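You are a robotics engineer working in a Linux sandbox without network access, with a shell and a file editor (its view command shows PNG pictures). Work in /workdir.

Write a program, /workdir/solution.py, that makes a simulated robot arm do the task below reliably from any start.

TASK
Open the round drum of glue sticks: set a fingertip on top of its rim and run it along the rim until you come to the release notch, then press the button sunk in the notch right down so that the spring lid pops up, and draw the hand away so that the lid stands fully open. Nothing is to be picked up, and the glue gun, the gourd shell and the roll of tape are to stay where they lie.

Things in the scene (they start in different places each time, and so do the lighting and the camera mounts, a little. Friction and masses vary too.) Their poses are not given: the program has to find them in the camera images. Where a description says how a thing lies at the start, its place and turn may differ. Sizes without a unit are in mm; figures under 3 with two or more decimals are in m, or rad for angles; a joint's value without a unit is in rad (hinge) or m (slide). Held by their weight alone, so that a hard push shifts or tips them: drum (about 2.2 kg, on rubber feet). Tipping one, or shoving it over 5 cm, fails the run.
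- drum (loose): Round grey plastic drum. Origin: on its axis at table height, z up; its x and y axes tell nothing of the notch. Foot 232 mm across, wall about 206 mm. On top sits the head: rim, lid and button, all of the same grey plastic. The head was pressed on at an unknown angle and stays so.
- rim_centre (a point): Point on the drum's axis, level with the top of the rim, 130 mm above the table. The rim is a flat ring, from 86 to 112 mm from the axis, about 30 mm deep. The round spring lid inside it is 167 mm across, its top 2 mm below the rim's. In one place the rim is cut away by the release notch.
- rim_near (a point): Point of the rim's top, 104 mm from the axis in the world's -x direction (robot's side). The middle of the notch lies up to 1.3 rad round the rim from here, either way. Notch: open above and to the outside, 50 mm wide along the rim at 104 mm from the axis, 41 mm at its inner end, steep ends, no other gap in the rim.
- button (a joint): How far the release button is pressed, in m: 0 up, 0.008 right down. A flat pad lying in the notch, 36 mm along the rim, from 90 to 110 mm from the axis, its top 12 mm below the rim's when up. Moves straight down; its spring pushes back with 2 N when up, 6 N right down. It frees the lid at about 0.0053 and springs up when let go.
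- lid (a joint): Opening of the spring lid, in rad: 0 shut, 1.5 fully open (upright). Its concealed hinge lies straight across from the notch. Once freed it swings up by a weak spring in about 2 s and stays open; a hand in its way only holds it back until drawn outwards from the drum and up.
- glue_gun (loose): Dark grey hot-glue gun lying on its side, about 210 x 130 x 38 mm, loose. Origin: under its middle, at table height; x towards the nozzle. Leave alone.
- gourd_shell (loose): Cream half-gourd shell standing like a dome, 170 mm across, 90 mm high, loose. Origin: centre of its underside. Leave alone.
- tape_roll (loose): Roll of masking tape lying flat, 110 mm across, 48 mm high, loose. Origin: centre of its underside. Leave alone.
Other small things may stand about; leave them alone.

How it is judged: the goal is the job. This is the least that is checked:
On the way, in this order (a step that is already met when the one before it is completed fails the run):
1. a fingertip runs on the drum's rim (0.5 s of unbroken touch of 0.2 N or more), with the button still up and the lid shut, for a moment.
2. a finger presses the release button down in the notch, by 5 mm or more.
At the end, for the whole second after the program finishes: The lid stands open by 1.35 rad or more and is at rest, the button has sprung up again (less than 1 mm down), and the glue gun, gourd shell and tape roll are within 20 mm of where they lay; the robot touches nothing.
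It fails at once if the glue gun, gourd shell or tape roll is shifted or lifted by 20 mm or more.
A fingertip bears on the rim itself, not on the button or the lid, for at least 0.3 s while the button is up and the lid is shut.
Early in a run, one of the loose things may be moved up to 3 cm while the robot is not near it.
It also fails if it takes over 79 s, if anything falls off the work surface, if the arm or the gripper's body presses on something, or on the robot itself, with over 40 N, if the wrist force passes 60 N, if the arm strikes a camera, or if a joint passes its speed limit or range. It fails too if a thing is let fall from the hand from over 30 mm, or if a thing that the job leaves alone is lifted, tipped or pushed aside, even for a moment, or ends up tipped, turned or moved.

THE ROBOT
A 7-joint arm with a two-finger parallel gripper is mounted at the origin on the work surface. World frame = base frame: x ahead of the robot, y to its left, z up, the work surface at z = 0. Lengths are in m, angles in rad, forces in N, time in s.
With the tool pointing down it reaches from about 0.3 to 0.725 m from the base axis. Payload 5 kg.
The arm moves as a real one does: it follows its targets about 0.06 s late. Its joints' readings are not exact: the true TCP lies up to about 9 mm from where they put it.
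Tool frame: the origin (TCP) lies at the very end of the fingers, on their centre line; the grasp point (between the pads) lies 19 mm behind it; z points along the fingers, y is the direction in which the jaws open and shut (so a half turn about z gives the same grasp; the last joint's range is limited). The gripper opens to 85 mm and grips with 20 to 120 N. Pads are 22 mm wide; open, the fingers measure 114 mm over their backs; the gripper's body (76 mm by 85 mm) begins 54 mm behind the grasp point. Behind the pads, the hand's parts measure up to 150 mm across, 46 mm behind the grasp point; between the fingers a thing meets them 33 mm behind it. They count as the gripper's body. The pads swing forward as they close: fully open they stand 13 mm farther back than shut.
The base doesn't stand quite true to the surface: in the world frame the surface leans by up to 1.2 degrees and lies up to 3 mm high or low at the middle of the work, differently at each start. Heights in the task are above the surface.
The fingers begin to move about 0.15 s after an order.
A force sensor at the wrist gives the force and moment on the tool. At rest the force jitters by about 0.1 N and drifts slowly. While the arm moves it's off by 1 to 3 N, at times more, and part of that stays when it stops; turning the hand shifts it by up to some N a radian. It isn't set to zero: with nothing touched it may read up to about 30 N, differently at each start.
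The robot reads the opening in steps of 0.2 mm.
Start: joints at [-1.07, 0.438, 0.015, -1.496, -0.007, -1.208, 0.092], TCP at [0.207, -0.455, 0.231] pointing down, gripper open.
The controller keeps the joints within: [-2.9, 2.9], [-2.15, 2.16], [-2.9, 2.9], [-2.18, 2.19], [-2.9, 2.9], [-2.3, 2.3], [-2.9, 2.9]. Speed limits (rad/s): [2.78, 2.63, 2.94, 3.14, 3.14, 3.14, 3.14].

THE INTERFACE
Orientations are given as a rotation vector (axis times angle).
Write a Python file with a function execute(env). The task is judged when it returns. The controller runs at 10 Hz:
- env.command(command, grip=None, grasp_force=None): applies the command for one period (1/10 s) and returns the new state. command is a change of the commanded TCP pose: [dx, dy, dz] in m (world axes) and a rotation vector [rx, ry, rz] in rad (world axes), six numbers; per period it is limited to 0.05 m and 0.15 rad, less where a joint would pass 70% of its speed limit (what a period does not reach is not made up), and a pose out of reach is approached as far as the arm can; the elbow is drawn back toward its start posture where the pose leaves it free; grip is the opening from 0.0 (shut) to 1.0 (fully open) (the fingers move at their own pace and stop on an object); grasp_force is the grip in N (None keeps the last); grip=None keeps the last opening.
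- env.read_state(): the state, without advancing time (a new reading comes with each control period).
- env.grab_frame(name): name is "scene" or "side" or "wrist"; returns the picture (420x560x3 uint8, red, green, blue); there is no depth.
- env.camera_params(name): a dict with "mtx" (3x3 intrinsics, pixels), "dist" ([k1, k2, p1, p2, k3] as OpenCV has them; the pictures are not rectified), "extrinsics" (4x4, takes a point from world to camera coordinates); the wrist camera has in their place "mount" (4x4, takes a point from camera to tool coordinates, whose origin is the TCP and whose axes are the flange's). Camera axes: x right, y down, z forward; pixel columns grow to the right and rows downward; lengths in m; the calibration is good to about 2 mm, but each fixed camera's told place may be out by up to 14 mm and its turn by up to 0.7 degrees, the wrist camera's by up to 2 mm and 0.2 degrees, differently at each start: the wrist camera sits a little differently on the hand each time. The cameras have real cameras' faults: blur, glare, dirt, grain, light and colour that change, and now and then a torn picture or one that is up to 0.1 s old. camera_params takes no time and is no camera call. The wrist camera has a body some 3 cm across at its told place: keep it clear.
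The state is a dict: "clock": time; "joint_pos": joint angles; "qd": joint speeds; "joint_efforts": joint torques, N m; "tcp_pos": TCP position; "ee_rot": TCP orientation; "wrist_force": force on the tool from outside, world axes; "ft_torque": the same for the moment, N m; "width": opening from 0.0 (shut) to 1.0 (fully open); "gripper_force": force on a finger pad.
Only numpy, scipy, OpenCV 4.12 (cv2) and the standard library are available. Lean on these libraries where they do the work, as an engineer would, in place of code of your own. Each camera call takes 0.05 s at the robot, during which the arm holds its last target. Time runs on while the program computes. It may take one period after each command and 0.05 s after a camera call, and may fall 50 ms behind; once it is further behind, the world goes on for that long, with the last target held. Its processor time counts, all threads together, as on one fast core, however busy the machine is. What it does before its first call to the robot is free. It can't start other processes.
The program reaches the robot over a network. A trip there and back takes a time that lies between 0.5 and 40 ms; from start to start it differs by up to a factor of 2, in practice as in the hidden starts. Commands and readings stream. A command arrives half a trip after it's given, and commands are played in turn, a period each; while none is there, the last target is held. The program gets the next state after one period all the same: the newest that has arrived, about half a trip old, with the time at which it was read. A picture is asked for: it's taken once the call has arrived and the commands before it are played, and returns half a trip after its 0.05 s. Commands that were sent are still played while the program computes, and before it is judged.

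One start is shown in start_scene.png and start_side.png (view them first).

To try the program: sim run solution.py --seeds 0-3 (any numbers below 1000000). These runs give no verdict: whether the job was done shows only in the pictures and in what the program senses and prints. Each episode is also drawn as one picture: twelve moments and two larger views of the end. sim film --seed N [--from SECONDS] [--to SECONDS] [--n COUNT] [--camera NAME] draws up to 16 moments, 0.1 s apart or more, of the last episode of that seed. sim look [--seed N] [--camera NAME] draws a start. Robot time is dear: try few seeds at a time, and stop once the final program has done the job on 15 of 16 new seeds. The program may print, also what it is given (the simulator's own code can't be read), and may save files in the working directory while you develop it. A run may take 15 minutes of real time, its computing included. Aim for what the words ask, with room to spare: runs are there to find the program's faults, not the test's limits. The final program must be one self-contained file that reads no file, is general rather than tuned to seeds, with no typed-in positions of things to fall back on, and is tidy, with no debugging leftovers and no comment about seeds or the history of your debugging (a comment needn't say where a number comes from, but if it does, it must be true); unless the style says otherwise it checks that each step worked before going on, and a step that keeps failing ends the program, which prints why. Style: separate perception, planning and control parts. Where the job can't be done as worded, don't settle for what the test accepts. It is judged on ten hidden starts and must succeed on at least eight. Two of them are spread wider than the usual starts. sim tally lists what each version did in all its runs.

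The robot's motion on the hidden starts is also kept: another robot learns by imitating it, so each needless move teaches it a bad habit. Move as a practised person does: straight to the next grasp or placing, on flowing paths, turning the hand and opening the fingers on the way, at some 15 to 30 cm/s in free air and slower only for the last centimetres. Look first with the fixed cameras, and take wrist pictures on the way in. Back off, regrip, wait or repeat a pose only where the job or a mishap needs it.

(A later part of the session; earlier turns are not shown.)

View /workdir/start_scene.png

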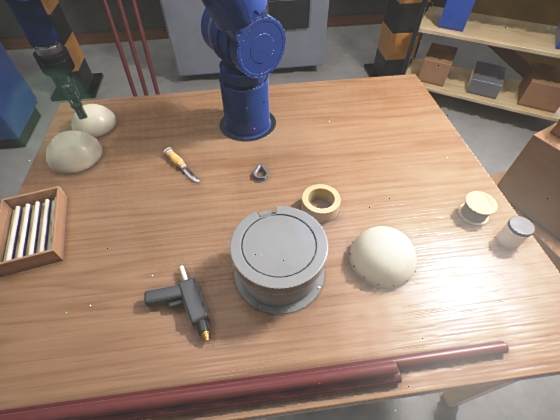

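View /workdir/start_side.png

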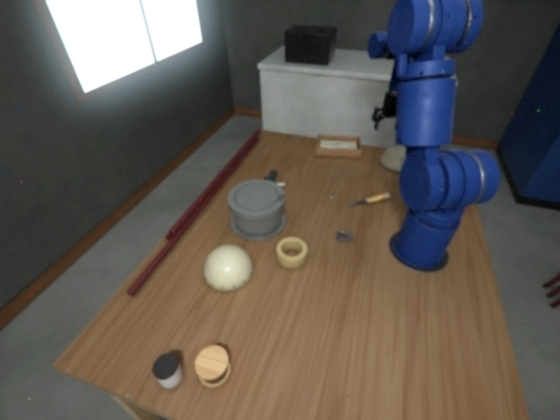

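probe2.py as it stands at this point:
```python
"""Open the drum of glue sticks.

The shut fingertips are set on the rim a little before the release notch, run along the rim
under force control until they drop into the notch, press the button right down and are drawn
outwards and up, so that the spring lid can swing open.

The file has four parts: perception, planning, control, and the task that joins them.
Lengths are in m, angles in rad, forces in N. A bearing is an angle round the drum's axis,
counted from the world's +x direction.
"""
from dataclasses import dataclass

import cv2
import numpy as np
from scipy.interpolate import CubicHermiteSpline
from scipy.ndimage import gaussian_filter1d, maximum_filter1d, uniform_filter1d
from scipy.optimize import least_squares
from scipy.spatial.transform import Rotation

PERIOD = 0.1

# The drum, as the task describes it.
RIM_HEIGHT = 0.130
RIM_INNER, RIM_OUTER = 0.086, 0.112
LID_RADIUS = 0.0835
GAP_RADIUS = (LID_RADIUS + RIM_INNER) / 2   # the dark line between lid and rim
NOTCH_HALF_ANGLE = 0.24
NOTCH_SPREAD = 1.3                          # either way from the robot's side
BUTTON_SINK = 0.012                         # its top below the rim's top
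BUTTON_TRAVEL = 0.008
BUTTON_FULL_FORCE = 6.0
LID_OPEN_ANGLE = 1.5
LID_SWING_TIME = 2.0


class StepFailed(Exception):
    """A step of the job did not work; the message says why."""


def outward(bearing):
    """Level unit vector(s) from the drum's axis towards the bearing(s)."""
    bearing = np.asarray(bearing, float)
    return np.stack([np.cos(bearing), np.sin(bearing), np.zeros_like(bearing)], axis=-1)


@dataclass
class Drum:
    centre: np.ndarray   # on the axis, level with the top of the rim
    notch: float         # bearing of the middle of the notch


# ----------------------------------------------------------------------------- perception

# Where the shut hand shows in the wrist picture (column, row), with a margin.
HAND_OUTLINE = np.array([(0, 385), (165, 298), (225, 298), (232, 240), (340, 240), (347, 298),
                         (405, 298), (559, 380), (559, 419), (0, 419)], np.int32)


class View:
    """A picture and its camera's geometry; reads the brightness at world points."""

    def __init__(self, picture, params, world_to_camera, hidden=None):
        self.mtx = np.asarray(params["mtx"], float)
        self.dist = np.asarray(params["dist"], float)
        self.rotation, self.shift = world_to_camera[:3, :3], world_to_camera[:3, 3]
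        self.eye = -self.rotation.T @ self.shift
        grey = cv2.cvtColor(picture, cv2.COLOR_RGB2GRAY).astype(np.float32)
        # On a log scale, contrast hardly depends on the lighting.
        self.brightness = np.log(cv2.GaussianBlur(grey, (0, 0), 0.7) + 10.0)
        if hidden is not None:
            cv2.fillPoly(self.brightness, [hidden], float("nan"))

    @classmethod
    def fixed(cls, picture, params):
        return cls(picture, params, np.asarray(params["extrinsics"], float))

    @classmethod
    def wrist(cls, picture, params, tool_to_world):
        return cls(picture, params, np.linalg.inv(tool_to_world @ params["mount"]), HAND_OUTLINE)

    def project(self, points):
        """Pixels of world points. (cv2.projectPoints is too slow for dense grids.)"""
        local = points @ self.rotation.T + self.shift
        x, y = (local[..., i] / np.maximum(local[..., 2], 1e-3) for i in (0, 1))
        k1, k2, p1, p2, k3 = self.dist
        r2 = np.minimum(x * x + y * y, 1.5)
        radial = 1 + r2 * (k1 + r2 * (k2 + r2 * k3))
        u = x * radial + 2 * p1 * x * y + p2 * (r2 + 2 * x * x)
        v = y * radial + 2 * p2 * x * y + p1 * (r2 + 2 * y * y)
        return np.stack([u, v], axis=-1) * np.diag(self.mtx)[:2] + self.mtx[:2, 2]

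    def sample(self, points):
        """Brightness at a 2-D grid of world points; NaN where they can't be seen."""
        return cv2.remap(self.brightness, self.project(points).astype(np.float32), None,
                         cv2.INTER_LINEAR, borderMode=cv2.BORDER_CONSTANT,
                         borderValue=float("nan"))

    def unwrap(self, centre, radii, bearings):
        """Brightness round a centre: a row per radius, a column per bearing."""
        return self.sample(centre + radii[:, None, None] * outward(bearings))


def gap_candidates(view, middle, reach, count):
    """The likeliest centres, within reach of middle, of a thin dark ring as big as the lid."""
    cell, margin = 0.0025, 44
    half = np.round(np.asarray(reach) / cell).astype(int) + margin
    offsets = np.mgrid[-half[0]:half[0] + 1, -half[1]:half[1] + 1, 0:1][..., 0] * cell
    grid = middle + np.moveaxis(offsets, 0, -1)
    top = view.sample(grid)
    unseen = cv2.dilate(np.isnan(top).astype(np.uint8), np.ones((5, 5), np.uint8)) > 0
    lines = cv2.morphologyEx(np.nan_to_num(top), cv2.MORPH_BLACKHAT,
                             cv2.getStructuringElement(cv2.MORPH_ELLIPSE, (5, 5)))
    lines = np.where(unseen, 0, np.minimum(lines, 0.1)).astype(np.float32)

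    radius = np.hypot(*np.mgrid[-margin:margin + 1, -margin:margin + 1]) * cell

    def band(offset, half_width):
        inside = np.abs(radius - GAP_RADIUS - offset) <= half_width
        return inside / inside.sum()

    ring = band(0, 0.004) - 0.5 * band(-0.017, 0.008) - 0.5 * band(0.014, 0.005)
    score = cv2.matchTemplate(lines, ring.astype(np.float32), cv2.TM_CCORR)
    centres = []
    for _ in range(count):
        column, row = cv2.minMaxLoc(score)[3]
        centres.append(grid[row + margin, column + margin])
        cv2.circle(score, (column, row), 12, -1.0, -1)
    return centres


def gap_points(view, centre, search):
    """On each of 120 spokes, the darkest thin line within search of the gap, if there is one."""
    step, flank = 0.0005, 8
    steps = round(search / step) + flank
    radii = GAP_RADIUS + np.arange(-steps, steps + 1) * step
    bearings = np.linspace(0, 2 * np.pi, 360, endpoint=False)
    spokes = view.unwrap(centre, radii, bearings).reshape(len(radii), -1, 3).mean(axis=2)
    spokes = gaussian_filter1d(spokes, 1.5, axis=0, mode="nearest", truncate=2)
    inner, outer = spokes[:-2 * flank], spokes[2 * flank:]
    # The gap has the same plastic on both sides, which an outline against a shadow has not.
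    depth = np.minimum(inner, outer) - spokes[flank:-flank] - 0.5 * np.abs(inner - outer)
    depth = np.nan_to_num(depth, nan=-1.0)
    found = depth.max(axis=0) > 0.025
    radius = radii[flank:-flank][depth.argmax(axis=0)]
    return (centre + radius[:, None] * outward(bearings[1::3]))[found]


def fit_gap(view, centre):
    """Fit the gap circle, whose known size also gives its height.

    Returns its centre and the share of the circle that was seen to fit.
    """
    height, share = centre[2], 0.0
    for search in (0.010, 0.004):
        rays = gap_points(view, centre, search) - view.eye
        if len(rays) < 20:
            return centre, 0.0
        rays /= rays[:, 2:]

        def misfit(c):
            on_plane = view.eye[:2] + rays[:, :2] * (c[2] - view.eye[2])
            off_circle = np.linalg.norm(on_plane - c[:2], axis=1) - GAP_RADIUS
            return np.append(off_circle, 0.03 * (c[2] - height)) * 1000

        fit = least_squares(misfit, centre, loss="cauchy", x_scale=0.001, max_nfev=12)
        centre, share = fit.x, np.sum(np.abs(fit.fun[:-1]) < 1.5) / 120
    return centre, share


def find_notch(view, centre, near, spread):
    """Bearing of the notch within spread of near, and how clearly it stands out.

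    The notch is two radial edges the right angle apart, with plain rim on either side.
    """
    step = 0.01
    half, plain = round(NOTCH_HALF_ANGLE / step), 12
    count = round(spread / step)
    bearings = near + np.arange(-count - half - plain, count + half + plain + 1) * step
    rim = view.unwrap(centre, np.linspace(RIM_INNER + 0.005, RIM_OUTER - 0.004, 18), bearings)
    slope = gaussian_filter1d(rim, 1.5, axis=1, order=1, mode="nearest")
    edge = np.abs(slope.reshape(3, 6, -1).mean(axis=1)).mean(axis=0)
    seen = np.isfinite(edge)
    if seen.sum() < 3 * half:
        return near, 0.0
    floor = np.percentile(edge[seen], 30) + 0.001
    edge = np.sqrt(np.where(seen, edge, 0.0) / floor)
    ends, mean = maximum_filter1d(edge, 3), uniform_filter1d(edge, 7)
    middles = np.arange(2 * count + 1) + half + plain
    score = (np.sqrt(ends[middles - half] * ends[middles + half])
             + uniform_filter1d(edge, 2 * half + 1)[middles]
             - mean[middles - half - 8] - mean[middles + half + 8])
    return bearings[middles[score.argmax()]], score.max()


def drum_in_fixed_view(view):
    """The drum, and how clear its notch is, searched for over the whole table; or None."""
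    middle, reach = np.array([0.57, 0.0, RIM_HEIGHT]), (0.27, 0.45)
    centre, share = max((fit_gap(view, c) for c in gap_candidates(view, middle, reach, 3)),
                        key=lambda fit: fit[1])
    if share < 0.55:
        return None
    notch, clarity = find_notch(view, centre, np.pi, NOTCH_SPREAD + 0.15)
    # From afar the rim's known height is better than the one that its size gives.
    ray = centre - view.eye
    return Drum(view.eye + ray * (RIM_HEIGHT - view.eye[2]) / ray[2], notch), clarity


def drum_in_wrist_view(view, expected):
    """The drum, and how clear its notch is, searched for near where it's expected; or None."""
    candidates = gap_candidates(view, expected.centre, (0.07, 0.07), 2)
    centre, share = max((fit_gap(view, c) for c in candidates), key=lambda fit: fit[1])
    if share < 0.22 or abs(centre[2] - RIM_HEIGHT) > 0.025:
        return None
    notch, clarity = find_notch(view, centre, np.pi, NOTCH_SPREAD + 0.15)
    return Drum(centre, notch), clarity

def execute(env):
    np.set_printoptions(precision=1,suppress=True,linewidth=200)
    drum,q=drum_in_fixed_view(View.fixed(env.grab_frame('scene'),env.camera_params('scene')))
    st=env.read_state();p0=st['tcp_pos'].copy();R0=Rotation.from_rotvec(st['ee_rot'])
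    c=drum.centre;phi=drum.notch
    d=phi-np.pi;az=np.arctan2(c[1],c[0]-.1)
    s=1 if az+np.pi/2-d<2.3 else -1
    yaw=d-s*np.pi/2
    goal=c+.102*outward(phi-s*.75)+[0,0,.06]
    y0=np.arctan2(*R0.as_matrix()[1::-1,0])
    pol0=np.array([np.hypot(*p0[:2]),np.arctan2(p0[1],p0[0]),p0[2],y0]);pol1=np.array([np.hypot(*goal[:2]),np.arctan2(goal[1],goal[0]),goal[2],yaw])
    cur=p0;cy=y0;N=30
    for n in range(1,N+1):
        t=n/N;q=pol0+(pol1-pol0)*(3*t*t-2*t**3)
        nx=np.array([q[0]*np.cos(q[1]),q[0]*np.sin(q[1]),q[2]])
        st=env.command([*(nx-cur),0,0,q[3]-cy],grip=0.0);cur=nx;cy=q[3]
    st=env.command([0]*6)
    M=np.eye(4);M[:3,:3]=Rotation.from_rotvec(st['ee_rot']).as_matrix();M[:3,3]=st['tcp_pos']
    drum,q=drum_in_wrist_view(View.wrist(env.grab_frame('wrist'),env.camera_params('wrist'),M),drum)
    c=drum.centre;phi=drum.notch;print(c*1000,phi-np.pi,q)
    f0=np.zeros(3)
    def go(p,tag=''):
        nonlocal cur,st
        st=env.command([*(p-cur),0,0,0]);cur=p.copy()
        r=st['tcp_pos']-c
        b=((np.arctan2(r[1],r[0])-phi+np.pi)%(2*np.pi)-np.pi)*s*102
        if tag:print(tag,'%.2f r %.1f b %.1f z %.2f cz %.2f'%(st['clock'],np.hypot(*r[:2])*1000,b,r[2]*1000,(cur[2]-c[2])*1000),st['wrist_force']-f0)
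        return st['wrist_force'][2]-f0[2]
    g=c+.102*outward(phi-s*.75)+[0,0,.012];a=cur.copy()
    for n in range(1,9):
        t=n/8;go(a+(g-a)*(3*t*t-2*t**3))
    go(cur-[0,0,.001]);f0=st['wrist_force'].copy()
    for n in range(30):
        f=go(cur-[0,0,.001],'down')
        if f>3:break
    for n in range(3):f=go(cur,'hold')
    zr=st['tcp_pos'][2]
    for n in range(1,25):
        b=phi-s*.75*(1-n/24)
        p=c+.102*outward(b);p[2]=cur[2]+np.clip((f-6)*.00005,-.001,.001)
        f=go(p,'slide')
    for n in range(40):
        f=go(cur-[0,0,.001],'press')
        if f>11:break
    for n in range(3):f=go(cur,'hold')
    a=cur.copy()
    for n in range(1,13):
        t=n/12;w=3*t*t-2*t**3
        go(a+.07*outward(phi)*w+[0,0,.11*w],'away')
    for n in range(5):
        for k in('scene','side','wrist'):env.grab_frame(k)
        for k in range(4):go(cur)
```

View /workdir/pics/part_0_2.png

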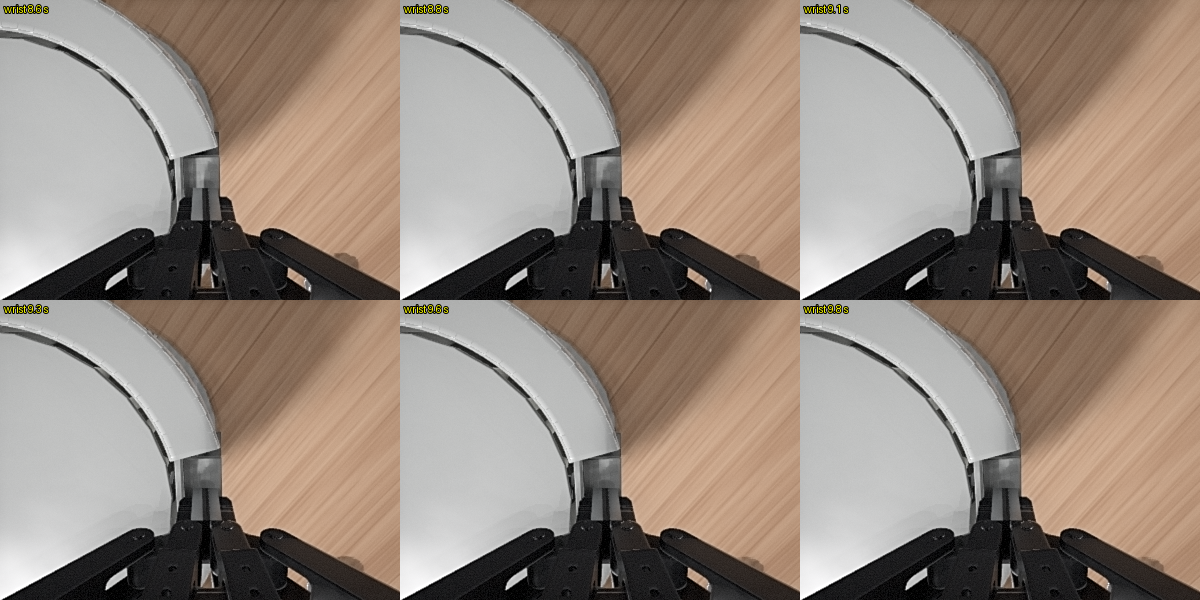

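```bash
cd /workdir; python3 - <<'E'
s=open('probe2.py').read()
s=s[:s.index("    g=c+.102*outward(phi-s*.75)+[0,0,.012]")]
s+='''
    def move(g,n,rot=np.zeros(3),grip=None):
        nonlocal cur,st
        a=cur.copy();w0=0
        for k in range(1,n+1):
            t=k/n;w=3*t*t-2*t**3;p=a+(g-a)*w
            st=env.command([*(p-cur),*(rot*(w-w0))],grip=grip,grasp_force=20);cur=p;w0=w
    b=phi-s*.8
    out=outward(b);tan=outward(b+np.pi/2)
    move(c+.11*out+[0,0,.02],8,np.array([0,0,-s*.8]))
    tilt=0
    for grip,tl,back in((.5,0,.003),(.5,.3,.003),(.12,.0,.0005)):
        half=grip*.085/2+.003
        zt=np.array([0,0,1.])*np.cos(tl)+out*np.sin(tl);yt=out*np.cos(tl)-np.array([0,0,1.])*np.sin(tl)
        if tl>0:  # lean outward: the outer finger is the lower one
            g=c+.1*out-yt*half-zt*back
        else: g=c+.1*out+yt*half-zt*back
        move(cur+[0,0,.015],4)
        move(g+[0,0,.02],8,tan*(tl-tilt),grip);tilt=tl
        move(g+[0,0,.005],5)
        f0=st['wrist_force'].copy();print('test',grip,tl);n0=0
        for n in range(60):
            f=go(cur-[0,0,.0005])
            if f>.8 or n0:
                n0+=1
                print('z %.2f cz %.2f w %.1f gf %.1f'%((st['tcp_pos'][2]-c[2])*1e3,(cur[2]-c[2])*1e3,st['width']*85,st['gripper_force']),st['wrist_force']-f0)
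            if f>14 or n0>16:break
        env.grab_frame('wrist')
    move(cur+[0,0,.02],5)
'''
open('probe3.py','w').write(s)
E
cat probe3.py rec.py > dev.py; sim run dev.py --seeds 2; python3 - <<'E'
import pickle,cv2,numpy as np
d=pickle.load(open('/workdir/data/run_93530.pkl','rb'))
cv2.imwrite('/workdir/m.png',np.hstack([e[3][...,::-1] for e in d['log'] if e[0]=='img' and e[2]=='wrist'][1:]))
E
```

View /workdir/m.png

```text
seed 2: ran (13.64 s)
  peaks (forces smoothed over 0.04 s; joint_speed as a share of its limit): {'wrist_N': 22.94, 'joint_speed': 0.43}
  printed:
    [570.8  47.3 125.7] 0.6299999999999999 8.568519
    test 0.5 0
    z -0.92 cz -2.00 w 42.4 gf 7.9 [-3.5  5.6 15.7]
    test 0.5 0.3
    z 7.42 cz 6.30 w 42.4 gf 1.0 [0.4 0.1 2.5]
    z 6.93 cz 5.80 w 42.4 gf 5.4 [-2.2  1.1 11.3]
    z 6.70 cz 5.30 w 42.4 gf 8.6 [-4.8  1.5 17.6]
    test 0.12 0.0
    z 1.45 cz 0.50 w 10.3 gf 3.9 [0.2 0.1 7.8]
    z 1.18 cz 0.00 w 10.3 gf 9.7 [-2.4  0.8 19.5]
    key 93530
seed 2 drawn, picture: /workdir/pics/film_7_2.png
1 run
```

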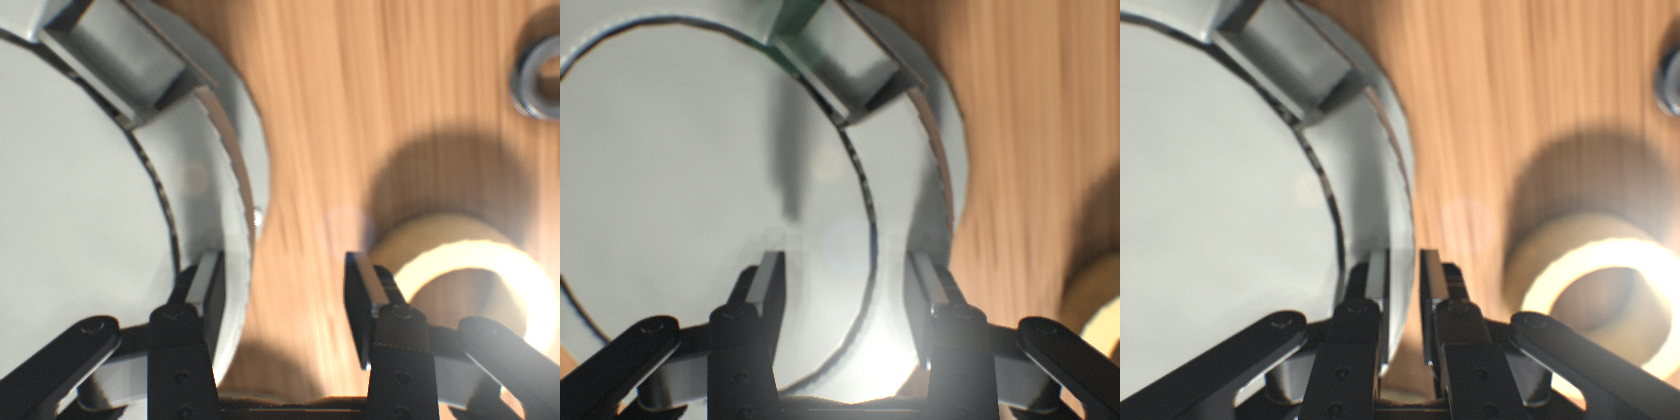

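```bash
cd /workdir; cp data/run_93530.pkl data/probe3.pkl; cat > kin.py <<'E'
import pickle,glob,numpy as np
from scipy.spatial.transform import Rotation as R
from scipy.optimize import least_squares
np.set_printoptions(precision=4,suppress=True,linewidth=200)
Q=[];P=[];O=[]
for f in glob.glob('data/run_*.pkl'):
    for e in pickle.load(open(f,'rb'))['log']:
        Q.append(e[1]['joint_pos']);P.append(e[1]['tcp_pos']);O.append(e[1]['ee_rot'])
Q=np.array(Q);P=np.array(P);O=R.from_rotvec(O)
import itertools
best=[]
for sg in itertools.product([1,-1],repeat=6):
    sg=(1,)+sg
    r=R.identity(len(Q))
    for i in range(7): r=r*R.from_euler('zy'[i%2],sg[i]*Q[:,i])
    off=r.inv()*O
    best.append(((off*off[0].inv()).magnitude().max(),sg,off[0].as_rotvec()))
best.sort(key=lambda b:b[0]);print(best[:3])
sg=best[0][1]
r=R.identity(len(Q));A=[np.tile(np.eye(3)[:,2:],(len(Q),1,1))]
for i in range(7):
    r=r*R.from_euler('zy'[i%2],sg[i]*Q[:,i])
    if i%2: A.append(r.as_matrix()[:,:,2:])
A=np.concatenate(A,2).reshape(-1,4)
x,*_=np.linalg.lstsq(A,P.ravel(),rcond=None);print(x,np.abs(A@x-P.ravel()).max())
E
python3 kin.py
```

```text
[(np.float64(1.3052310993756565e-15), (1, 1, 1, -1, 1, -1, 1), array([-0.    , -0.    ,  3.1411])), (np.float64(0.38144882002384145), (1, 1, 1, -1, -1, -1, 1), array([-0.0018, -0.0196,  3.1363])), (np.float64(0.5836589501497116), (1, -1, 1, 1, -1, 1, 1), array([0.0059, 0.0196, 3.1363]))]
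[0.2085 0.5221 0.2992 0.3471] 0.0637417636396632
```

```bash
cd /workdir; cat >> kin.py <<'E'
r=R.identity(len(Q));A=[np.tile(np.eye(3),(len(Q),1,1))]
for i in range(7):
    r=r*R.from_euler('zy'[i%2],sg[i]*Q[:,i]);A.append(r.as_matrix())
A=np.concatenate(A,2).reshape(-1,24)
x,*_=np.linalg.lstsq(A,P.ravel(),rcond=1e-8);print(x.reshape(8,3),np.abs(A@x-P.ravel()).max())
np.save('links.npy',x.reshape(8,3))
E
python3 kin.py
cat > arm.py <<'E'
import numpy as np,pickle
from scipy.spatial.transform import Rotation as R
Lk=np.load('/workdir/links.npy');sg=(1,1,1,-1,1,-1,1)
def rot(i,a):
    c,s=np.cos(a),np.sin(a)
    return np.array([[c,-s,0],[s,c,0],[0,0,1]]) if i%2==0 else np.array([[c,0,s],[0,1,0],[-s,0,c]])
def fk(q):
    M=np.eye(3);p=Lk[0].copy();ax=[];og=[]
    for i in range(7):
        ax.append(sg[i]*M[:,2 if i%2==0 else 1]);og.append(p.copy())
        M=M@rot(i,sg[i]*q[i]);p=p+M@Lk[i+1]
    ax=np.array(ax);J=np.vstack([np.cross(ax,p-np.array(og)).T,ax.T])
    return p,M@rot(0,3.1411),J
def table(f):
    L=pickle.load(open(f,'rb'))['log'];cur=L[0][1]['tcp_pos'].copy();Rc=R.from_rotvec(L[0][1]['ee_rot']);rows=[]
    for e in L:
        st=e[1]
        if e[0]=='cmd':cur=cur+e[2][:3];Rc=R.from_rotvec(e[2][3:])*Rc
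        p,M,J=fk(st['joint_pos'])
        err=np.r_[cur-st['tcp_pos'],(Rc*R.from_rotvec(st['ee_rot']).inv()).as_rotvec()]
        rows.append((e[0],st,err,np.linalg.pinv(J)@err,J))
    return rows
E
python3 - <<'E'
import sys;sys.path.insert(0,'/workdir')
from arm import *
np.set_printoptions(precision=2,suppress=True,linewidth=220)
rows=table('/workdir/data/probe3.pkl')
print(rows[50][4])
for k,st,err,dq,J in rows[30:]:
    print('%.2f'%st['clock'],'e',err[:3]*1e3,'dq',dq[[1,3,5]]*1e3,'q',st['joint_pos'][[1,3,5]]*1e3,'tau',st['joint_efforts'][[1,3,5]].round(1),'qd',st['qd'][[1,3,5]]*10,'gf %.1f'%st['gripper_force'])
E
```

```text
[(np.float64(1.3052310993756565e-15), (1, 1, 1, -1, 1, -1, 1), array([-0.    , -0.    ,  3.1411])), (np.float64(0.38144882002384145), (1, 1, 1, -1, -1, -1, 1), array([-0.0018, -0.0196,  3.1363])), (np.float64(0.5836589501497116), (1, -1, 1, 1, -1, 1, 1), array([0.0059, 0.0196, 3.1363]))]
[0.2085 0.5221 0.2992 0.3471] 0.0637417636396632
[[ 0.      0.      0.1655]
 [-0.      0.0499  0.1655]
 [ 0.      0.0499  0.2101]
 [-0.     -0.0413  0.2101]
 [-0.     -0.0413  0.1704]
 [ 0.     -0.0299  0.1704]
 [-0.     -0.0299  0.1794]
 [-0.      0.      0.1794]] 1.6237011735142914e-15
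[[-0.07 -0.17  0.01  0.54 -0.09  0.35 -0.  ]
 [ 0.45 -0.05  0.51  0.13  0.28  0.07 -0.  ]
 [ 0.   -0.46 -0.07  0.28 -0.05 -0.    0.  ]
 [ 0.   -0.28  0.43  0.22  0.8   0.2  -0.  ]
 [ 0.    0.96  0.12 -0.97  0.17 -0.98  0.  ]
 [ 1.    0.    0.89  0.03 -0.58 -0.   -1.  ]]
2.96 e [-0.74  0.16 -0.51] dq [-0.44 -2.54  2.19] q [  382.51 -1704.13 -1060.01] tau [-80.1   6.3   4.9] qd [-0.01 -0.05  0.16] gf 0.0
3.06 e [-0.63 -2.24 -0.73] dq [ 0.49 -1.64  1.3 ] q [  382.51 -1704.22 -1058.76] tau [-70.2   8.6   4.9] qd [-0.01  0.    0.06] gf 0.0
3.16 e [-0.   -0.53 -1.05] dq [2.12 0.59 0.86] q [  382.51 -1704.21 -1058.53] tau [-55.4  15.1   4.9] qd [ 0. -0.  0.] gf 0.0
3.23 e [ 0.67  0.97 -1.13] dq [3.2  2.05 0.74] q [  382.51 -1704.22 -1058.53] tau [-48.4  18.9   4.9] qd [-0.01  0.   -0.02] gf 0.0
3.33 e [ 0.71  2.31 -3.07] dq [7.29 1.52 4.82] q [  382.52 -1704.21 -1057.56] tau [-6.2 23.8  5.5] qd [ 0.01 -0.    0.57] gf 0.0
3.42 e [-0.5   1.59 -7.01] dq [14.65 -1.17 10.38] q [  385.07 -1704.2  -1049.52] tau [25.1 22.8  5.4] qd [ 0.68 -0.01  1.21] gf 0.0
3.52 e [-1.62  1.72 -9.55] dq [19.   -3.48 14.62] q [  396.01 -1704.2  -1034.85] tau [17.4 16.8  5.4] qd [1.49 0.01 1.79] gf 0.0
3.62 e [ -2.66   1.99 -10.63] dq [20.57 -5.21 16.67] q [  412.97 -1704.2  -1015.59] tau [5.1 9.8 5.4] qd [ 1.87 -0.    2.09] gf 0.0
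3.73 e [ -3.61   1.73 -10.81] dq [20.45 -6.46 16.65] q [  432.32 -1704.2   -994.61] tau [-4.   3.6  5.3] qd [ 1.96 -0.    2.07] gf 0.0
3.83 e [-3.87  1.35 -9.92] dq [18.72 -6.33 14.6 ] q [  451.53 -1704.92  -974.67] tau [-13.3   3.8   5.1] qd [ 1.82 -0.18  1.8 ] gf 0.0
3.92 e [-3.11  1.17 -7.78] dq [14.83 -4.63 10.79] q [  468.31 -1706.62  -958.49] tau [-25.8   5.5   5. ] qd [ 1.45 -0.12  1.3 ] gf 0.0
4.03 e [-2.53  0.9  -4.97] dq [ 8.51 -3.63  5.14] q [  479.86 -1707.26  -948.29] tau [-40.3   4.8   4.9] qd [ 0.77 -0.03  0.57] gf 0.0
4.12 e [-2.12  0.53 -1.14] dq [ 1.43 -0.8  -3.5 ] q [  483.49 -1707.36  -945.77] tau [-46.7   8.1   2.7] qd [-0.02  0.02  0.01] gf 0.0
4.22 e [-1.98  0.56  4.  ] dq [ -6.01   5.3  -16.57] q [  483.48 -1707.32  -946.23] tau [-100.9   22.8   -6.9] qd [-0.02  0.01 -0.61] gf 0.0
4.33 e [2.63 1.42 7.44] dq [-10.27  10.46 -13.68] q [  480.53 -1706.06  -962.73] tau [-116.8   36.5   -4.8] qd [-0.63  0.5  -1.72] gf 0.0
4.42 e [1.57 0.93 3.68] dq [-4.85  5.7  -6.57] q [  472.11 -1698.07  -976.06] tau [-85.3  26.8  -4.8] qd [-0.87  0.81 -0.82] gf 0.0
4.53 e [-0.97  0.62 -1.45] dq [ 1.68 -1.87  1.04] q [  465.43 -1693.48  -980.84] tau [-66.9  21.7  -4.6] qd [-0.38 -0.02 -0.01] gf 0.0
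4.62 e [-2.78  0.01 -3.8 ] dq [ 2.28 -9.74  8.49] q [  464.35 -1693.52  -980.85] tau [-74.    0.9   0. ] qd [-0.03  0.    0.01] gf 0.0
4.72 e [-2.79  0.32 -4.98] dq [  1.86 -14.95  16.69] q [  464.34 -1699.22  -978.55] tau [-70.6  -3.7   6. ] qd [-0.01 -1.22  1.17] gf 0.0
4.83 e [-2.37  1.66 -4.14] dq [  1.29 -12.82  14.75] q [  464.34 -1714.02  -964.47] tau [-66.3   3.8   5.1] qd [ 0.   -1.55  1.36] gf 0.0
4.92 e [-1.89  2.24 -3.51] dq [  1.02 -10.97  13.32] q [  464.34 -1728.25  -950.94] tau [-60.9   4.7   5.2] qd [-0.   -1.27  1.34] gf 0.0
5.03 e [-1.87  1.07 -3.16] dq [ 1.2  -9.56 11.16] q [  464.34 -1740.01  -938.27] tau [-54.4   4.3   5.1] qd [ 0.   -1.06  1.14] gf 0.0
5.12 e [-1.42 -0.35 -2.56] dq [ 1.46 -7.07  8.36] q [  464.33 -1749.71  -928.04] tau [-47.4   5.5   5. ] qd [-0.01 -0.8   0.81] gf 0.0
5.22 e [-0.62 -1.24 -1.62] dq [ 1.53 -3.54  4.75] q [  464.33 -1756.01  -921.59] tau [-41.1   7.    4.9] qd [ 0.   -0.38  0.36] gf 0.0
5.33 e [-0.65 -1.55 -2.63] dq [ 3.79 -3.39  5.43] q [  464.34 -1758.09  -918.07] tau [-19.3   4.    5.1] qd [-0.   -0.11  0.44] gf 0.0
5.42 e [-1.71 -0.84 -5.66] dq [ 8.7  -5.91  9.19] q [  465.1  -1759.86  -911.9 ] tau [11.5  0.5  5.3] qd [ 0.31 -0.32  0.95] gf 0.0
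5.53 e [-1.47 -0.26 -6.07] dq [ 9.57 -5.85 10.34] q [  471.25 -1764.76  -901.25] tau [4.  2.2 5.2] qd [ 0.88 -0.6   1.16] gf 0.0
5.62 e [-0.29 -0.02 -3.87] dq [ 5.88 -3.96  8.89] q [  480.87 -1770.61  -889.93] tau [-17.    4.5   5.1] qd [ 0.95 -0.51  1.01] gf 0.0
5.72 e [ 0.54  0.15 -0.93] dq [ 0.79 -1.64  4.77] q [  488.53 -1774.49  -881.7 ] tau [-32.5   5.6   4.9] qd [ 0.51 -0.23  0.48] gf 0.0
5.83 e [ 0.5   0.12 -0.01] dq [-0.88 -1.04  2.77] q [  491.02 -1775.59  -878.39] tau [-26.5   4.1   4.9] qd [ 0.01 -0.02  0.19] gf 0.0
5.92 e [ 0.04 -0.01 -0.51] dq [-0.09 -1.58  2.74] q [  491.02 -1775.6   -877.03] tau [-24.8   2.4   5. ] qd [-0.    0.    0.14] gf 0.0
6.03 e [-0.41 -0.14 -1.  ] dq [ 0.71 -2.1   2.73] q [  491.02 -1775.6   -875.69] tau [-21.4   0.2   5. ] qd [ 0.   -0.    0.13] gf 0.0
6.12 e [-0.13 -0.07 -1.15] dq [ 1.48 -1.35  2.74] q [  491.02 -1776.92  -874.37] tau [-15.7   3.6   5. ] qd [-0.   -0.16  0.13] gf 0.0
6.22 e [-0.02 -0.04 -1.39] dq [ 2.21 -0.94  2.76] q [  491.02 -1777.93  -873.05] tau [-7.7  3.7  5. ] qd [-0.   -0.04  0.14] gf 0.0
6.33 e [-0.22 -0.08 -1.56] dq [ 2.5  -1.13  2.71] q [  491.57 -1778.22  -871.69] tau [-9.1  2.9  5. ] qd [ 0.15 -0.03  0.13] gf 0.0
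6.42 e [-0.08 -0.02 -1.17] dq [ 1.63 -1.14  2.7 ] q [  493.28 -1778.71  -870.36] tau [-14.9   3.    5. ] qd [ 0.16 -0.06  0.13] gf 0.0
6.53 e [-0.16  0.16 -1.08] dq [ 1.27 -1.5   2.85] q [  494.43 -1778.88  -869.19] tau [-12.    1.4   5.3] qd [0.04 0.01 0.05] gf 7.9
6.59 e [-0.22  0.18 -1.01] dq [ 1.15 -1.5   2.58] q [  494.55 -1778.87  -868.92] tau [-9.1  0.8  5.7] qd [0.01 0.   0.  ] gf 9.3
6.69 e [-0.22  0.18  1.34] dq [-2.55  1.03 -3.65] q [  494.55 -1778.88  -868.91] tau [-35.1   6.2   2.6] qd [ 0.    0.   -0.01] gf 9.3
6.79 e [-0.18  0.19  6.48] dq [-10.69   6.56 -17.14] q [  494.55 -1778.84  -869.09] tau [-93.4  20.4  -6.1] qd [-0.    0.05 -0.31] gf 9.2
6.89 e [ 2.84  0.85 10.21] dq [-16.2   11.2  -19.09] q [  492.03 -1777.75  -880.9 ] tau [-114.    32.1   -5.2] qd [-0.52  0.25 -1.96] gf 0.0
6.99 e [3.56 0.71 7.43] dq [-11.53   8.36  -9.65] q [  484.02 -1771.92  -896.67] tau [-94.7  28.8  -4.8] qd [-0.94  0.77 -0.97] gf 0.0
7.09 e [ 2.68 -0.52  2.59] dq [-6.62 -3.57  9.51] q [  475.1  -1766.88  -901.12] tau [-83.8  16.8   0.1] qd [-0.78 -0.06 -0.03] gf 0.0
7.19 e [ 2.65 -0.68  0.58] dq [-10.41 -20.9   35.57] q [  467.69 -1769.01  -887.75] tau [-105.1  -11.5    6.5] qd [-0.83 -0.95  4.04] gf 0.0
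7.29 e [ 2.72 -0.51  0.79] dq [-13.27 -28.9   47.35] q [  457.64 -1787.62  -842.38] tau [-104.6   -5.7    6.5] qd [-1.19 -2.65  5.44] gf 0.0
7.39 e [4.54 0.17 1.17] dq [-12.13 -29.97  55.17] q [  444.94 -1816.82  -782.55] tau [-89.8  -0.2   6.6] qd [-1.28 -3.09  6.64] gf 0.0
7.49 e [4.75 0.16 0.69] dq [ -8.18 -29.33  57.12] q [  433.11 -1847.92  -714.08] tau [-74.8   1.2   6.5] qd [-1.01 -3.1   7.  ] gf 0.0
7.59 e [4.14 0.08 0.11] dq [ -3.51 -25.77  52.53] q [  425.36 -1877.78  -645.66] tau [-67.4   4.1   6.3] qd [-0.51 -2.77  6.43] gf 0.0
7.69 e [ 3.08  0.4  -0.26] dq [ -0.06 -18.87  40.49] q [  422.73 -1902.64  -587.02] tau [-69.6   7.5   5.9] qd [-0.03 -2.05  4.85] gf 0.0
7.79 e [ 1.23  1.01 -0.98] dq [ 1.73 -9.22 20.29] q [  422.71 -1918.42  -548.71] tau [-62.1  10.2   5.4] qd [ 0.01 -0.96  2.21] gf 0.0
7.89 e [-0.85  0.83 -3.41] dq [ 5.05 -5.16  8.94] q [  422.71 -1923.95  -532.71] tau [-34.5   5.8   5.5] qd [ 0.   -0.22  0.78] gf 0.0
7.99 e [-2.28  0.1  -7.1 ] dq [11.38 -7.78 12.11] q [  423.03 -1925.85  -524.81] tau [18.1 -0.3  6.2] qd [ 0.2  -0.33  1.18] gf 0.0
8.09 e [-2.61 -0.06 -8.11] dq [13.39 -7.96 12.73] q [  429.18 -1930.84  -512.23] tau [19.5  1.3  6.1] qd [ 1.03 -0.63  1.34] gf 0.0
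8.19 e [-1.35  0.49 -5.21] dq [ 8.4  -5.77 10.87] q [  441.37 -1936.96  -499.35] tau [-8.8  4.   5.9] qd [ 1.27 -0.54  1.16] gf 0.0
8.29 e [-0.28  0.85 -1.23] dq [ 0.88 -3.27  6.06] q [  452.19 -1940.78  -490.  ] tau [-32.3   4.9   5.7] qd [ 0.76 -0.21  0.55] gf 0.0
8.39 e [0.06 0.99 0.14] dq [-1.71 -2.21  3.61] q [  456.48 -1941.56  -486.23] tau [-26.4   3.6   5.8] qd [0.12 0.   0.2 ] gf 0.0
8.49 e [-0.14  0.95 -0.59] dq [-0.34 -2.13  3.4 ] q [  456.63 -1941.55  -484.67] tau [-16.5   3.4   5.9] qd [ 0.   -0.    0.15] gf 0.0
8.59 e [-0.36  0.51 -1.24] dq [ 1.19 -2.02  3.28] q [  456.63 -1941.56  -483.21] tau [-7.   3.   5.9] qd [-0.01  0.    0.14] gf 0.0
8.69 e [-0.58  0.1  -1.73] dq [ 2.31 -2.08  3.21] q [  456.9  -1941.56  -481.77] tau [-1.4  2.4  5.9] qd [ 0.12 -0.    0.14] gf 0.0
8.79 e [-0.52  0.11 -1.48] dq [ 1.81 -2.09  3.18] q [  458.84 -1941.55  -480.38] tau [-7.9  1.8  5.9] qd [0.25 0.   0.14] gf 0.0
8.89 e [-0.45  0.23 -1.12] dq [ 0.98 -2.13  3.07] q [  461.09 -1941.53  -478.91] tau [-11.1   0.9   5.7] qd [ 0.18 -0.01  0.17] gf 1.0
8.99 e [-0.53  0.24 -1.13] dq [ 0.88 -2.27  3.05] q [  462.54 -1941.49  -477.52] tau [-7.6  0.1  5.9] qd [0.1  0.01 0.12] gf 5.4
9.09 e [-0.58  0.25 -1.4 ] dq [ 1.38 -2.41  3.41] q [  463.37 -1941.46  -476.5 ] tau [-2.9 -0.3  6.1] qd [0.08 0.01 0.09] gf 8.6
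9.16 e [-0.6   0.27 -1.26] dq [ 1.11 -2.17  2.77] q [  463.88 -1941.44  -475.91] tau [-4.5 -0.5  6.2] qd [0.07 0.   0.06] gf 10.8
9.26 e [-0.58  0.27  1.12] dq [-3.43  0.46 -4.32] q [  464.07 -1941.44  -475.76] tau [-31.5   5.7   2.8] qd [0. 0. 0.] gf 10.7
9.36 e [-0.44  0.29  6.18] dq [-12.9    6.28 -19.27] q [  464.05 -1941.38  -476.07] tau [-95.7  21.1  -6.4] qd [-0.05  0.05 -0.41] gf 8.2
9.46 e [ 2.61  1.33 10.13] dq [-18.39  10.58 -20.16] q [  460.24 -1939.54  -490.52] tau [-108.9   29.9   -4.1] qd [-0.7   0.33 -2.14] gf 0.0
9.56 e [3.23 1.6  7.47] dq [-12.7    7.86 -10.17] q [  450.74 -1933.58  -507.54] tau [-86.3  28.1  -4. ] qd [-1.06  0.76 -1.08] gf 0.0
9.66 e [0.39 1.18 1.8 ] dq [ -3.73   9.74 -16.95] q [  441.7  -1925.69  -520.89] tau [-63.  31.  -5.] qd [-0.63  0.95 -2.12] gf 0.0
9.76 e [-0.63  3.34 -0.49] dq [  0.81  22.4  -38.37] q [  438.39 -1912.21  -551.98] tau [-68.9  39.5  -5.7] qd [-0.07  2.03 -4.85] gf 0.0
9.86 e [-1.57  3.79 -1.  ] dq [  4.76  31.11 -53.  ] q [  438.35 -1885.41  -609.13] tau [-46.5  38.7  -5.8] qd [ 0.    3.35 -6.89] gf 0.0
9.96 e [-3.68  2.17 -3.19] dq [ 12.93  33.74 -59.11] q [  438.48 -1847.95  -682.43] tau [11.3 35.  -5.8] qd [ 0.12  4.08 -7.81] gf 0.0
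10.06 e [-5.36  1.68 -5.56] dq [ 20.24  32.31 -57.57] q [  443.75 -1806.02  -760.8 ] tau [23.6 31.  -5.6] qd [ 0.99  4.2  -7.7 ] gf 0.0
10.16 e [-5.53  2.16 -5.83] dq [ 21.24  27.47 -49.16] q [  456.9  -1765.53  -834.21] tau [ 1.8 27.4 -5.3] qd [ 1.52  3.75 -6.65] gf 0.0
10.26 e [-4.72  2.39 -5.01] dq [ 17.42  18.91 -34.59] q [  472.13 -1731.87  -893.58] tau [-21.6  23.3  -4.9] qd [ 1.4   2.8  -4.75] gf 0.0
10.36 e [-3.35  2.21 -4.12] dq [ 10.53   6.45 -14.08] q [  483.52 -1710.21  -930.67] tau [-35.3  18.5  -4.4] qd [ 0.79  1.31 -2.08] gf 0.0
10.46 e [-1.7   1.7  -4.25] dq [ 7.06 -1.94  2.2 ] q [  488.84 -1704.23  -942.66] tau [-23.3  19.5  -4.2] qd [ 0.34 -0.05  0.  ] gf 0.0
10.56 e [-1.22  0.83 -6.42] dq [ 9.21 -6.62 11.99] q [  491.81 -1704.21  -942.66] tau [-0.7  4.9  2.5] qd [0.39 0.01 0.  ] gf 0.0
10.66 e [-1.34  0.02 -7.38] dq [ 9.72 -9.56 16.6 ] q [  497.57 -1706.62  -935.65] tau [-1.2 -1.4  5.2] qd [ 0.77 -0.63  1.63] gf 0.0
10.76 e [-0.4  -0.07 -4.87] dq [ 6.41 -6.29 12.53] q [  505.89 -1714.62  -921.78] tau [-17.    5.    5.1] qd [ 0.83 -0.79  1.13] gf 0.0
10.86 e [ 0.73  0.4  -1.47] dq [ 1.36 -2.56  7.22] q [  512.83 -1720.54  -912.32] tau [-32.3   6.9   4.8] qd [ 0.48 -0.34  0.58] gf 0.0
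10.96 e [ 0.54  0.6  -0.33] dq [-0.56 -1.74  4.34] q [  515.24 -1722.22  -908.07] tau [-28.1   4.5   4.9] qd [ 0.03 -0.04  0.24] gf 0.0
11.06 e [ 0.02  0.5  -0.66] dq [-0.   -2.11  3.72] q [  515.24 -1722.62  -906.1 ] tau [-26.9   2.9   5. ] qd [ 0.   -0.06  0.18] gf 0.0
11.16 e [-0.06  0.32 -0.83] dq [ 0.55 -1.88  3.35] q [  515.24 -1723.62  -904.38] tau [-24.9   3.5   5. ] qd [-0.01 -0.11  0.17] gf 0.0
11.26 e [-0.04  0.14 -0.97] dq [ 1.1  -1.56  3.12] q [  515.24 -1724.72  -902.8 ] tau [-21.1   3.7   5. ] qd [-0.01 -0.09  0.16] gf 0.0
11.36 e [-0.12  0.   -1.19] dq [ 1.68 -1.45  2.96] q [  515.24 -1725.57  -901.3 ] tau [-15.6   3.5   5. ] qd [ 0.   -0.08  0.14] gf 0.0
11.46 e [-0.23 -0.1  -1.44] dq [ 2.28 -1.4   2.86] q [  515.24 -1726.34  -899.86] tau [-8.3  3.4  5. ] qd [ 0.01 -0.09  0.16] gf 0.0
11.56 e [-0.2  -0.17 -1.39] dq [ 2.24 -1.34  2.78] q [  515.91 -1727.09  -898.45] tau [-12.1   3.4   5. ] qd [ 0.15 -0.08  0.13] gf 0.0
11.66 e [-0.06 -0.19 -0.95] dq [ 1.36 -1.3   2.67] q [  517.46 -1727.75  -897.03] tau [-16.9   2.9   4.9] qd [ 0.12 -0.02  0.14] gf 3.9
11.76 e [-0.17 -0.16 -1.18] dq [ 1.53 -1.92  3.47] q [  518.   -1727.73  -896.52] tau [-9.9  0.3  5.9] qd [-0.    0.    0.04] gf 9.7
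11.82 e [-0.22 -0.17 -1.17] dq [ 1.49 -1.94  3.33] q [  518.   -1727.75  -896.37] tau [-8.8 -0.3  6.3] qd [ 0.  0. -0.] gf 10.1
11.93 e [-0.23 -0.18  0.92] dq [-1.68  0.27 -2.04] q [  518.   -1727.75  -896.37] tau [-31.8   4.1   3.7] qd [-0.   -0.01 -0.  ] gf 10.3
12.03 e [-0.24 -0.2   5.9 ] dq [ -9.3    5.49 -14.84] q [  517.99 -1727.75  -896.39] tau [-86.7  17.2  -4.8] qd [ 0.    0.02 -0.06] gf 10.7
12.12 e [ 2.28  0.02 10.81] dq [-16.39  11.24 -20.96] q [  516.06 -1727.13  -905.63] tau [-114.5   31.1   -5.4] qd [-0.48  0.21 -1.99] gf 0.0
12.22 e [ 4.14  0.42 10.62] dq [-16.05  11.3  -15.14] q [  508.2  -1721.69  -924.4 ] tau [-112.8   32.9   -5. ] qd [-1.09  0.92 -1.67] gf 0.0
12.32 e [1.27 0.11 4.7 ] dq [-7.43  4.35 -7.15] q [  496.57 -1712.31  -937.79] tau [-78.1  24.3  -4.9] qd [-1.06  0.74 -0.83] gf 0.0
```

```bash
cd /workdir; python3 - <<'E'
s=open('probe2.py').read()
s=s[:s.index("    f0=np.zeros(3)")]
s+='''
    Rc=Rotation.from_euler('z',cy-y0)*R0
    def step(p,Rn):
        nonlocal cur,st,Rc
        st=env.command([*(p-cur),*(Rn*Rc.inv()).as_rotvec()]);cur=p.copy();Rc=Rn
    def move(g,Rn,n):
        a=cur.copy();Ra=Rc;rv=(Rn*Ra.inv()).as_rotvec()
        for k in range(1,n+1):
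            t=k/n;w=3*t*t-2*t**3
            step(a+(g-a)*w+[0,0,.03*np.sin(np.pi*t)**2],Rotation.from_rotvec(rv*w)*Ra)
    near=np.arctan2(c[1],c[0])+np.pi
    up=np.array([0,0,1.])
    def pose(b,bo,drag,lean,h):
        tan=outward(bo+np.pi/2);out=outward(bo)
        z=-(up+np.tan(drag)*tan+np.tan(lean)*out);z/=np.linalg.norm(z)
        x=tan-z*(tan@z);x/=np.linalg.norm(x);y=np.cross(z,x)
        corner=.011*x*(drag>0)+.0065*y*np.sign(y@out)*(lean>0)
        return c+.101*outward(b)+h*up-corner,Rotation.from_matrix(np.c_[x,y,z])
    for b1,drag,lean,follow in((-.15,0,0,0),(-.15,.25,.2,0),(-.15,.25,.2,1),(-.9,.25,.2,0)):
        print('test',b1,drag,lean,follow)
        b1+=near;b=b1-1.0;h=.006
        move(*pose(b,b if follow else b1-.3,drag,lean,h),16)
        f0=st['wrist_force'].copy();touched=False;out=[];n=0
        while b<b1:
            n+=1;b+=.045*min(1,n/3)
            f=2*st['gripper_force'];touched|=f>1
            h+=np.clip((f-10)*.000035,-.001,.001) if touched else -.0008
            step(*pose(b,b if follow else b1-.3,drag,lean,h))
            out.append((2*st['gripper_force'],st['wrist_force'][2]-f0[2],h*1e3,(st['tcp_pos'][2]-cur[2])*1e3))
            if f>40:break
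        for r,nm in zip(np.array(out).T,('F ','Fz','h ','ez')):print(nm,' '.join('%5.1f'%v for v in r))
    move(cur+[0,0,.02],Rc,5)
'''
open('probe4.py','w').write(s)
E
cat probe4.py rec.py > dev.py; sim run dev.py --seeds 2
```

```text
seed 2: ran (21.04 s)
  peaks (forces smoothed over 0.04 s; joint_speed as a share of its limit): {'wrist_N': 33.13, 'joint_speed': 0.5}
  printed:
    [570.8  47.3 125.7] 0.6299999999999999 8.568519
    test -0.15 0 0 0
    F    0.0   0.0   0.0   6.8   1.1   0.5   0.4   0.3   1.2   3.3   5.5   7.0   7.6   8.1   8.4   8.8   8.9   9.1   9.0   9.3   9.3   9.3   9.1   9.2
    Fz   0.4   0.7  -0.1   7.1   1.5   1.2   0.8   1.0   2.1   4.1   6.3   7.7   8.4   8.7   8.8   9.2   9.2   9.7   9.1  10.3  10.3   9.9   9.9   9.8
    h    5.2   4.4   3.6   2.8   2.7   2.4   2.0   1.7   1.4   1.1   0.8   0.7   0.6   0.5   0.4   0.4   0.3   0.3   0.2   0.2   0.2   0.2   0.1   0.1
    ez   1.8   2.2  -0.5  -0.8  -0.6  -0.2   0.1   0.4   0.6   0.8   1.0   1.1   1.1   1.2   1.2   1.2   1.2   1.2   1.1   1.1   1.1   1.1   1.0   1.0
    test -0.15 0.25 0.2 0
    F    0.0   0.0   0.0   9.5   6.0   4.8   5.4   3.1   1.1   0.1   0.0   0.0   0.0   0.3   0.9   1.8   2.8   4.2   5.3   6.0   5.4   5.7   5.2   4.7
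    Fz  -0.2   0.1   0.0   8.8   6.2   5.3   5.0   3.7   1.2  -0.2  -0.2   0.6  -0.1   0.5   0.6   1.8   2.8   4.0   5.3   6.0   5.7   6.2   5.8   5.3
    h    5.2   4.4   3.6   2.8   2.8   2.6   2.5   2.3   2.1   1.8   1.4   1.1   0.7   0.4   0.0  -0.3  -0.6  -0.8  -1.0  -1.2  -1.3  -1.5  -1.7  -1.8
    ez   3.0   1.8  -0.9  -2.5  -2.3  -2.1  -2.0  -1.6  -1.1  -0.5   0.1   0.4   0.6   0.6   0.8   0.9   1.0   1.0   1.1   1.1   1.2   1.3   1.5   1.6
    test -0.15 0.25 0.2 1
    F    0.0   0.0   0.0   0.0   0.0   0.0   0.4   4.0   6.0   6.2   6.6   6.7   7.0   5.7   4.6   5.4   6.3   7.1   8.4   9.5  17.7  31.0  24.0  13.3
    Fz  -1.5  -0.0   0.2  -0.6  -0.4  -0.3   0.1   3.9   5.3   5.5   6.7   6.5   6.6   5.7   4.1   5.0   5.6   7.6   8.4   9.2  16.8  30.0  23.6  11.9
    h    5.2   4.4   3.6   2.8   2.0   1.2   0.4  -0.4  -0.6  -0.8  -0.9  -1.0  -1.1  -1.2  -1.4  -1.6  -1.7  -1.9  -2.0  -2.0  -2.0  -1.8  -1.0  -0.5
    ez   1.2   1.4  -0.0  -0.6   0.1   0.4   0.2   0.5   0.5   0.6   0.8   0.9   1.0   1.2   1.5   1.7   1.8   1.8   1.9   1.9   1.6   0.8   0.2   0.1
    test -0.9 0.25 0.2 0
    F    0.0   0.0   0.0   0.0   0.0   0.0   0.0   0.0   2.4   4.6   5.2   6.1   6.7   8.9   7.4   7.7   8.4   9.9   9.8   8.9   9.2  10.9   9.7   9.5
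    Fz  -0.6  -0.6  -1.3  -1.0  -0.3  -0.8  -0.5  -0.1   1.6   4.1   4.6   6.0   6.5   8.7   7.5   7.6   7.1   7.7   9.4   8.4   8.7   8.3   9.6   9.6
    h    5.2   4.4   3.6   2.8   2.0   1.2   0.4  -0.4  -1.2  -1.5  -1.7  -1.8  -2.0  -2.1  -2.1  -2.2  -2.3  -2.3  -2.3  -2.4  -2.4  -2.4  -2.4  -2.4
    ez   0.6   0.9  -0.9  -2.0  -0.6   0.9   1.1   0.8   1.0   1.1   1.3   1.4   1.5   1.4   1.6   1.7   1.8   1.8   1.7   1.8   1.8   1.8   1.7   1.7
    key 93530
seed 2 drawn, picture: /workdir/pics/film_8_2.png
1 run
```

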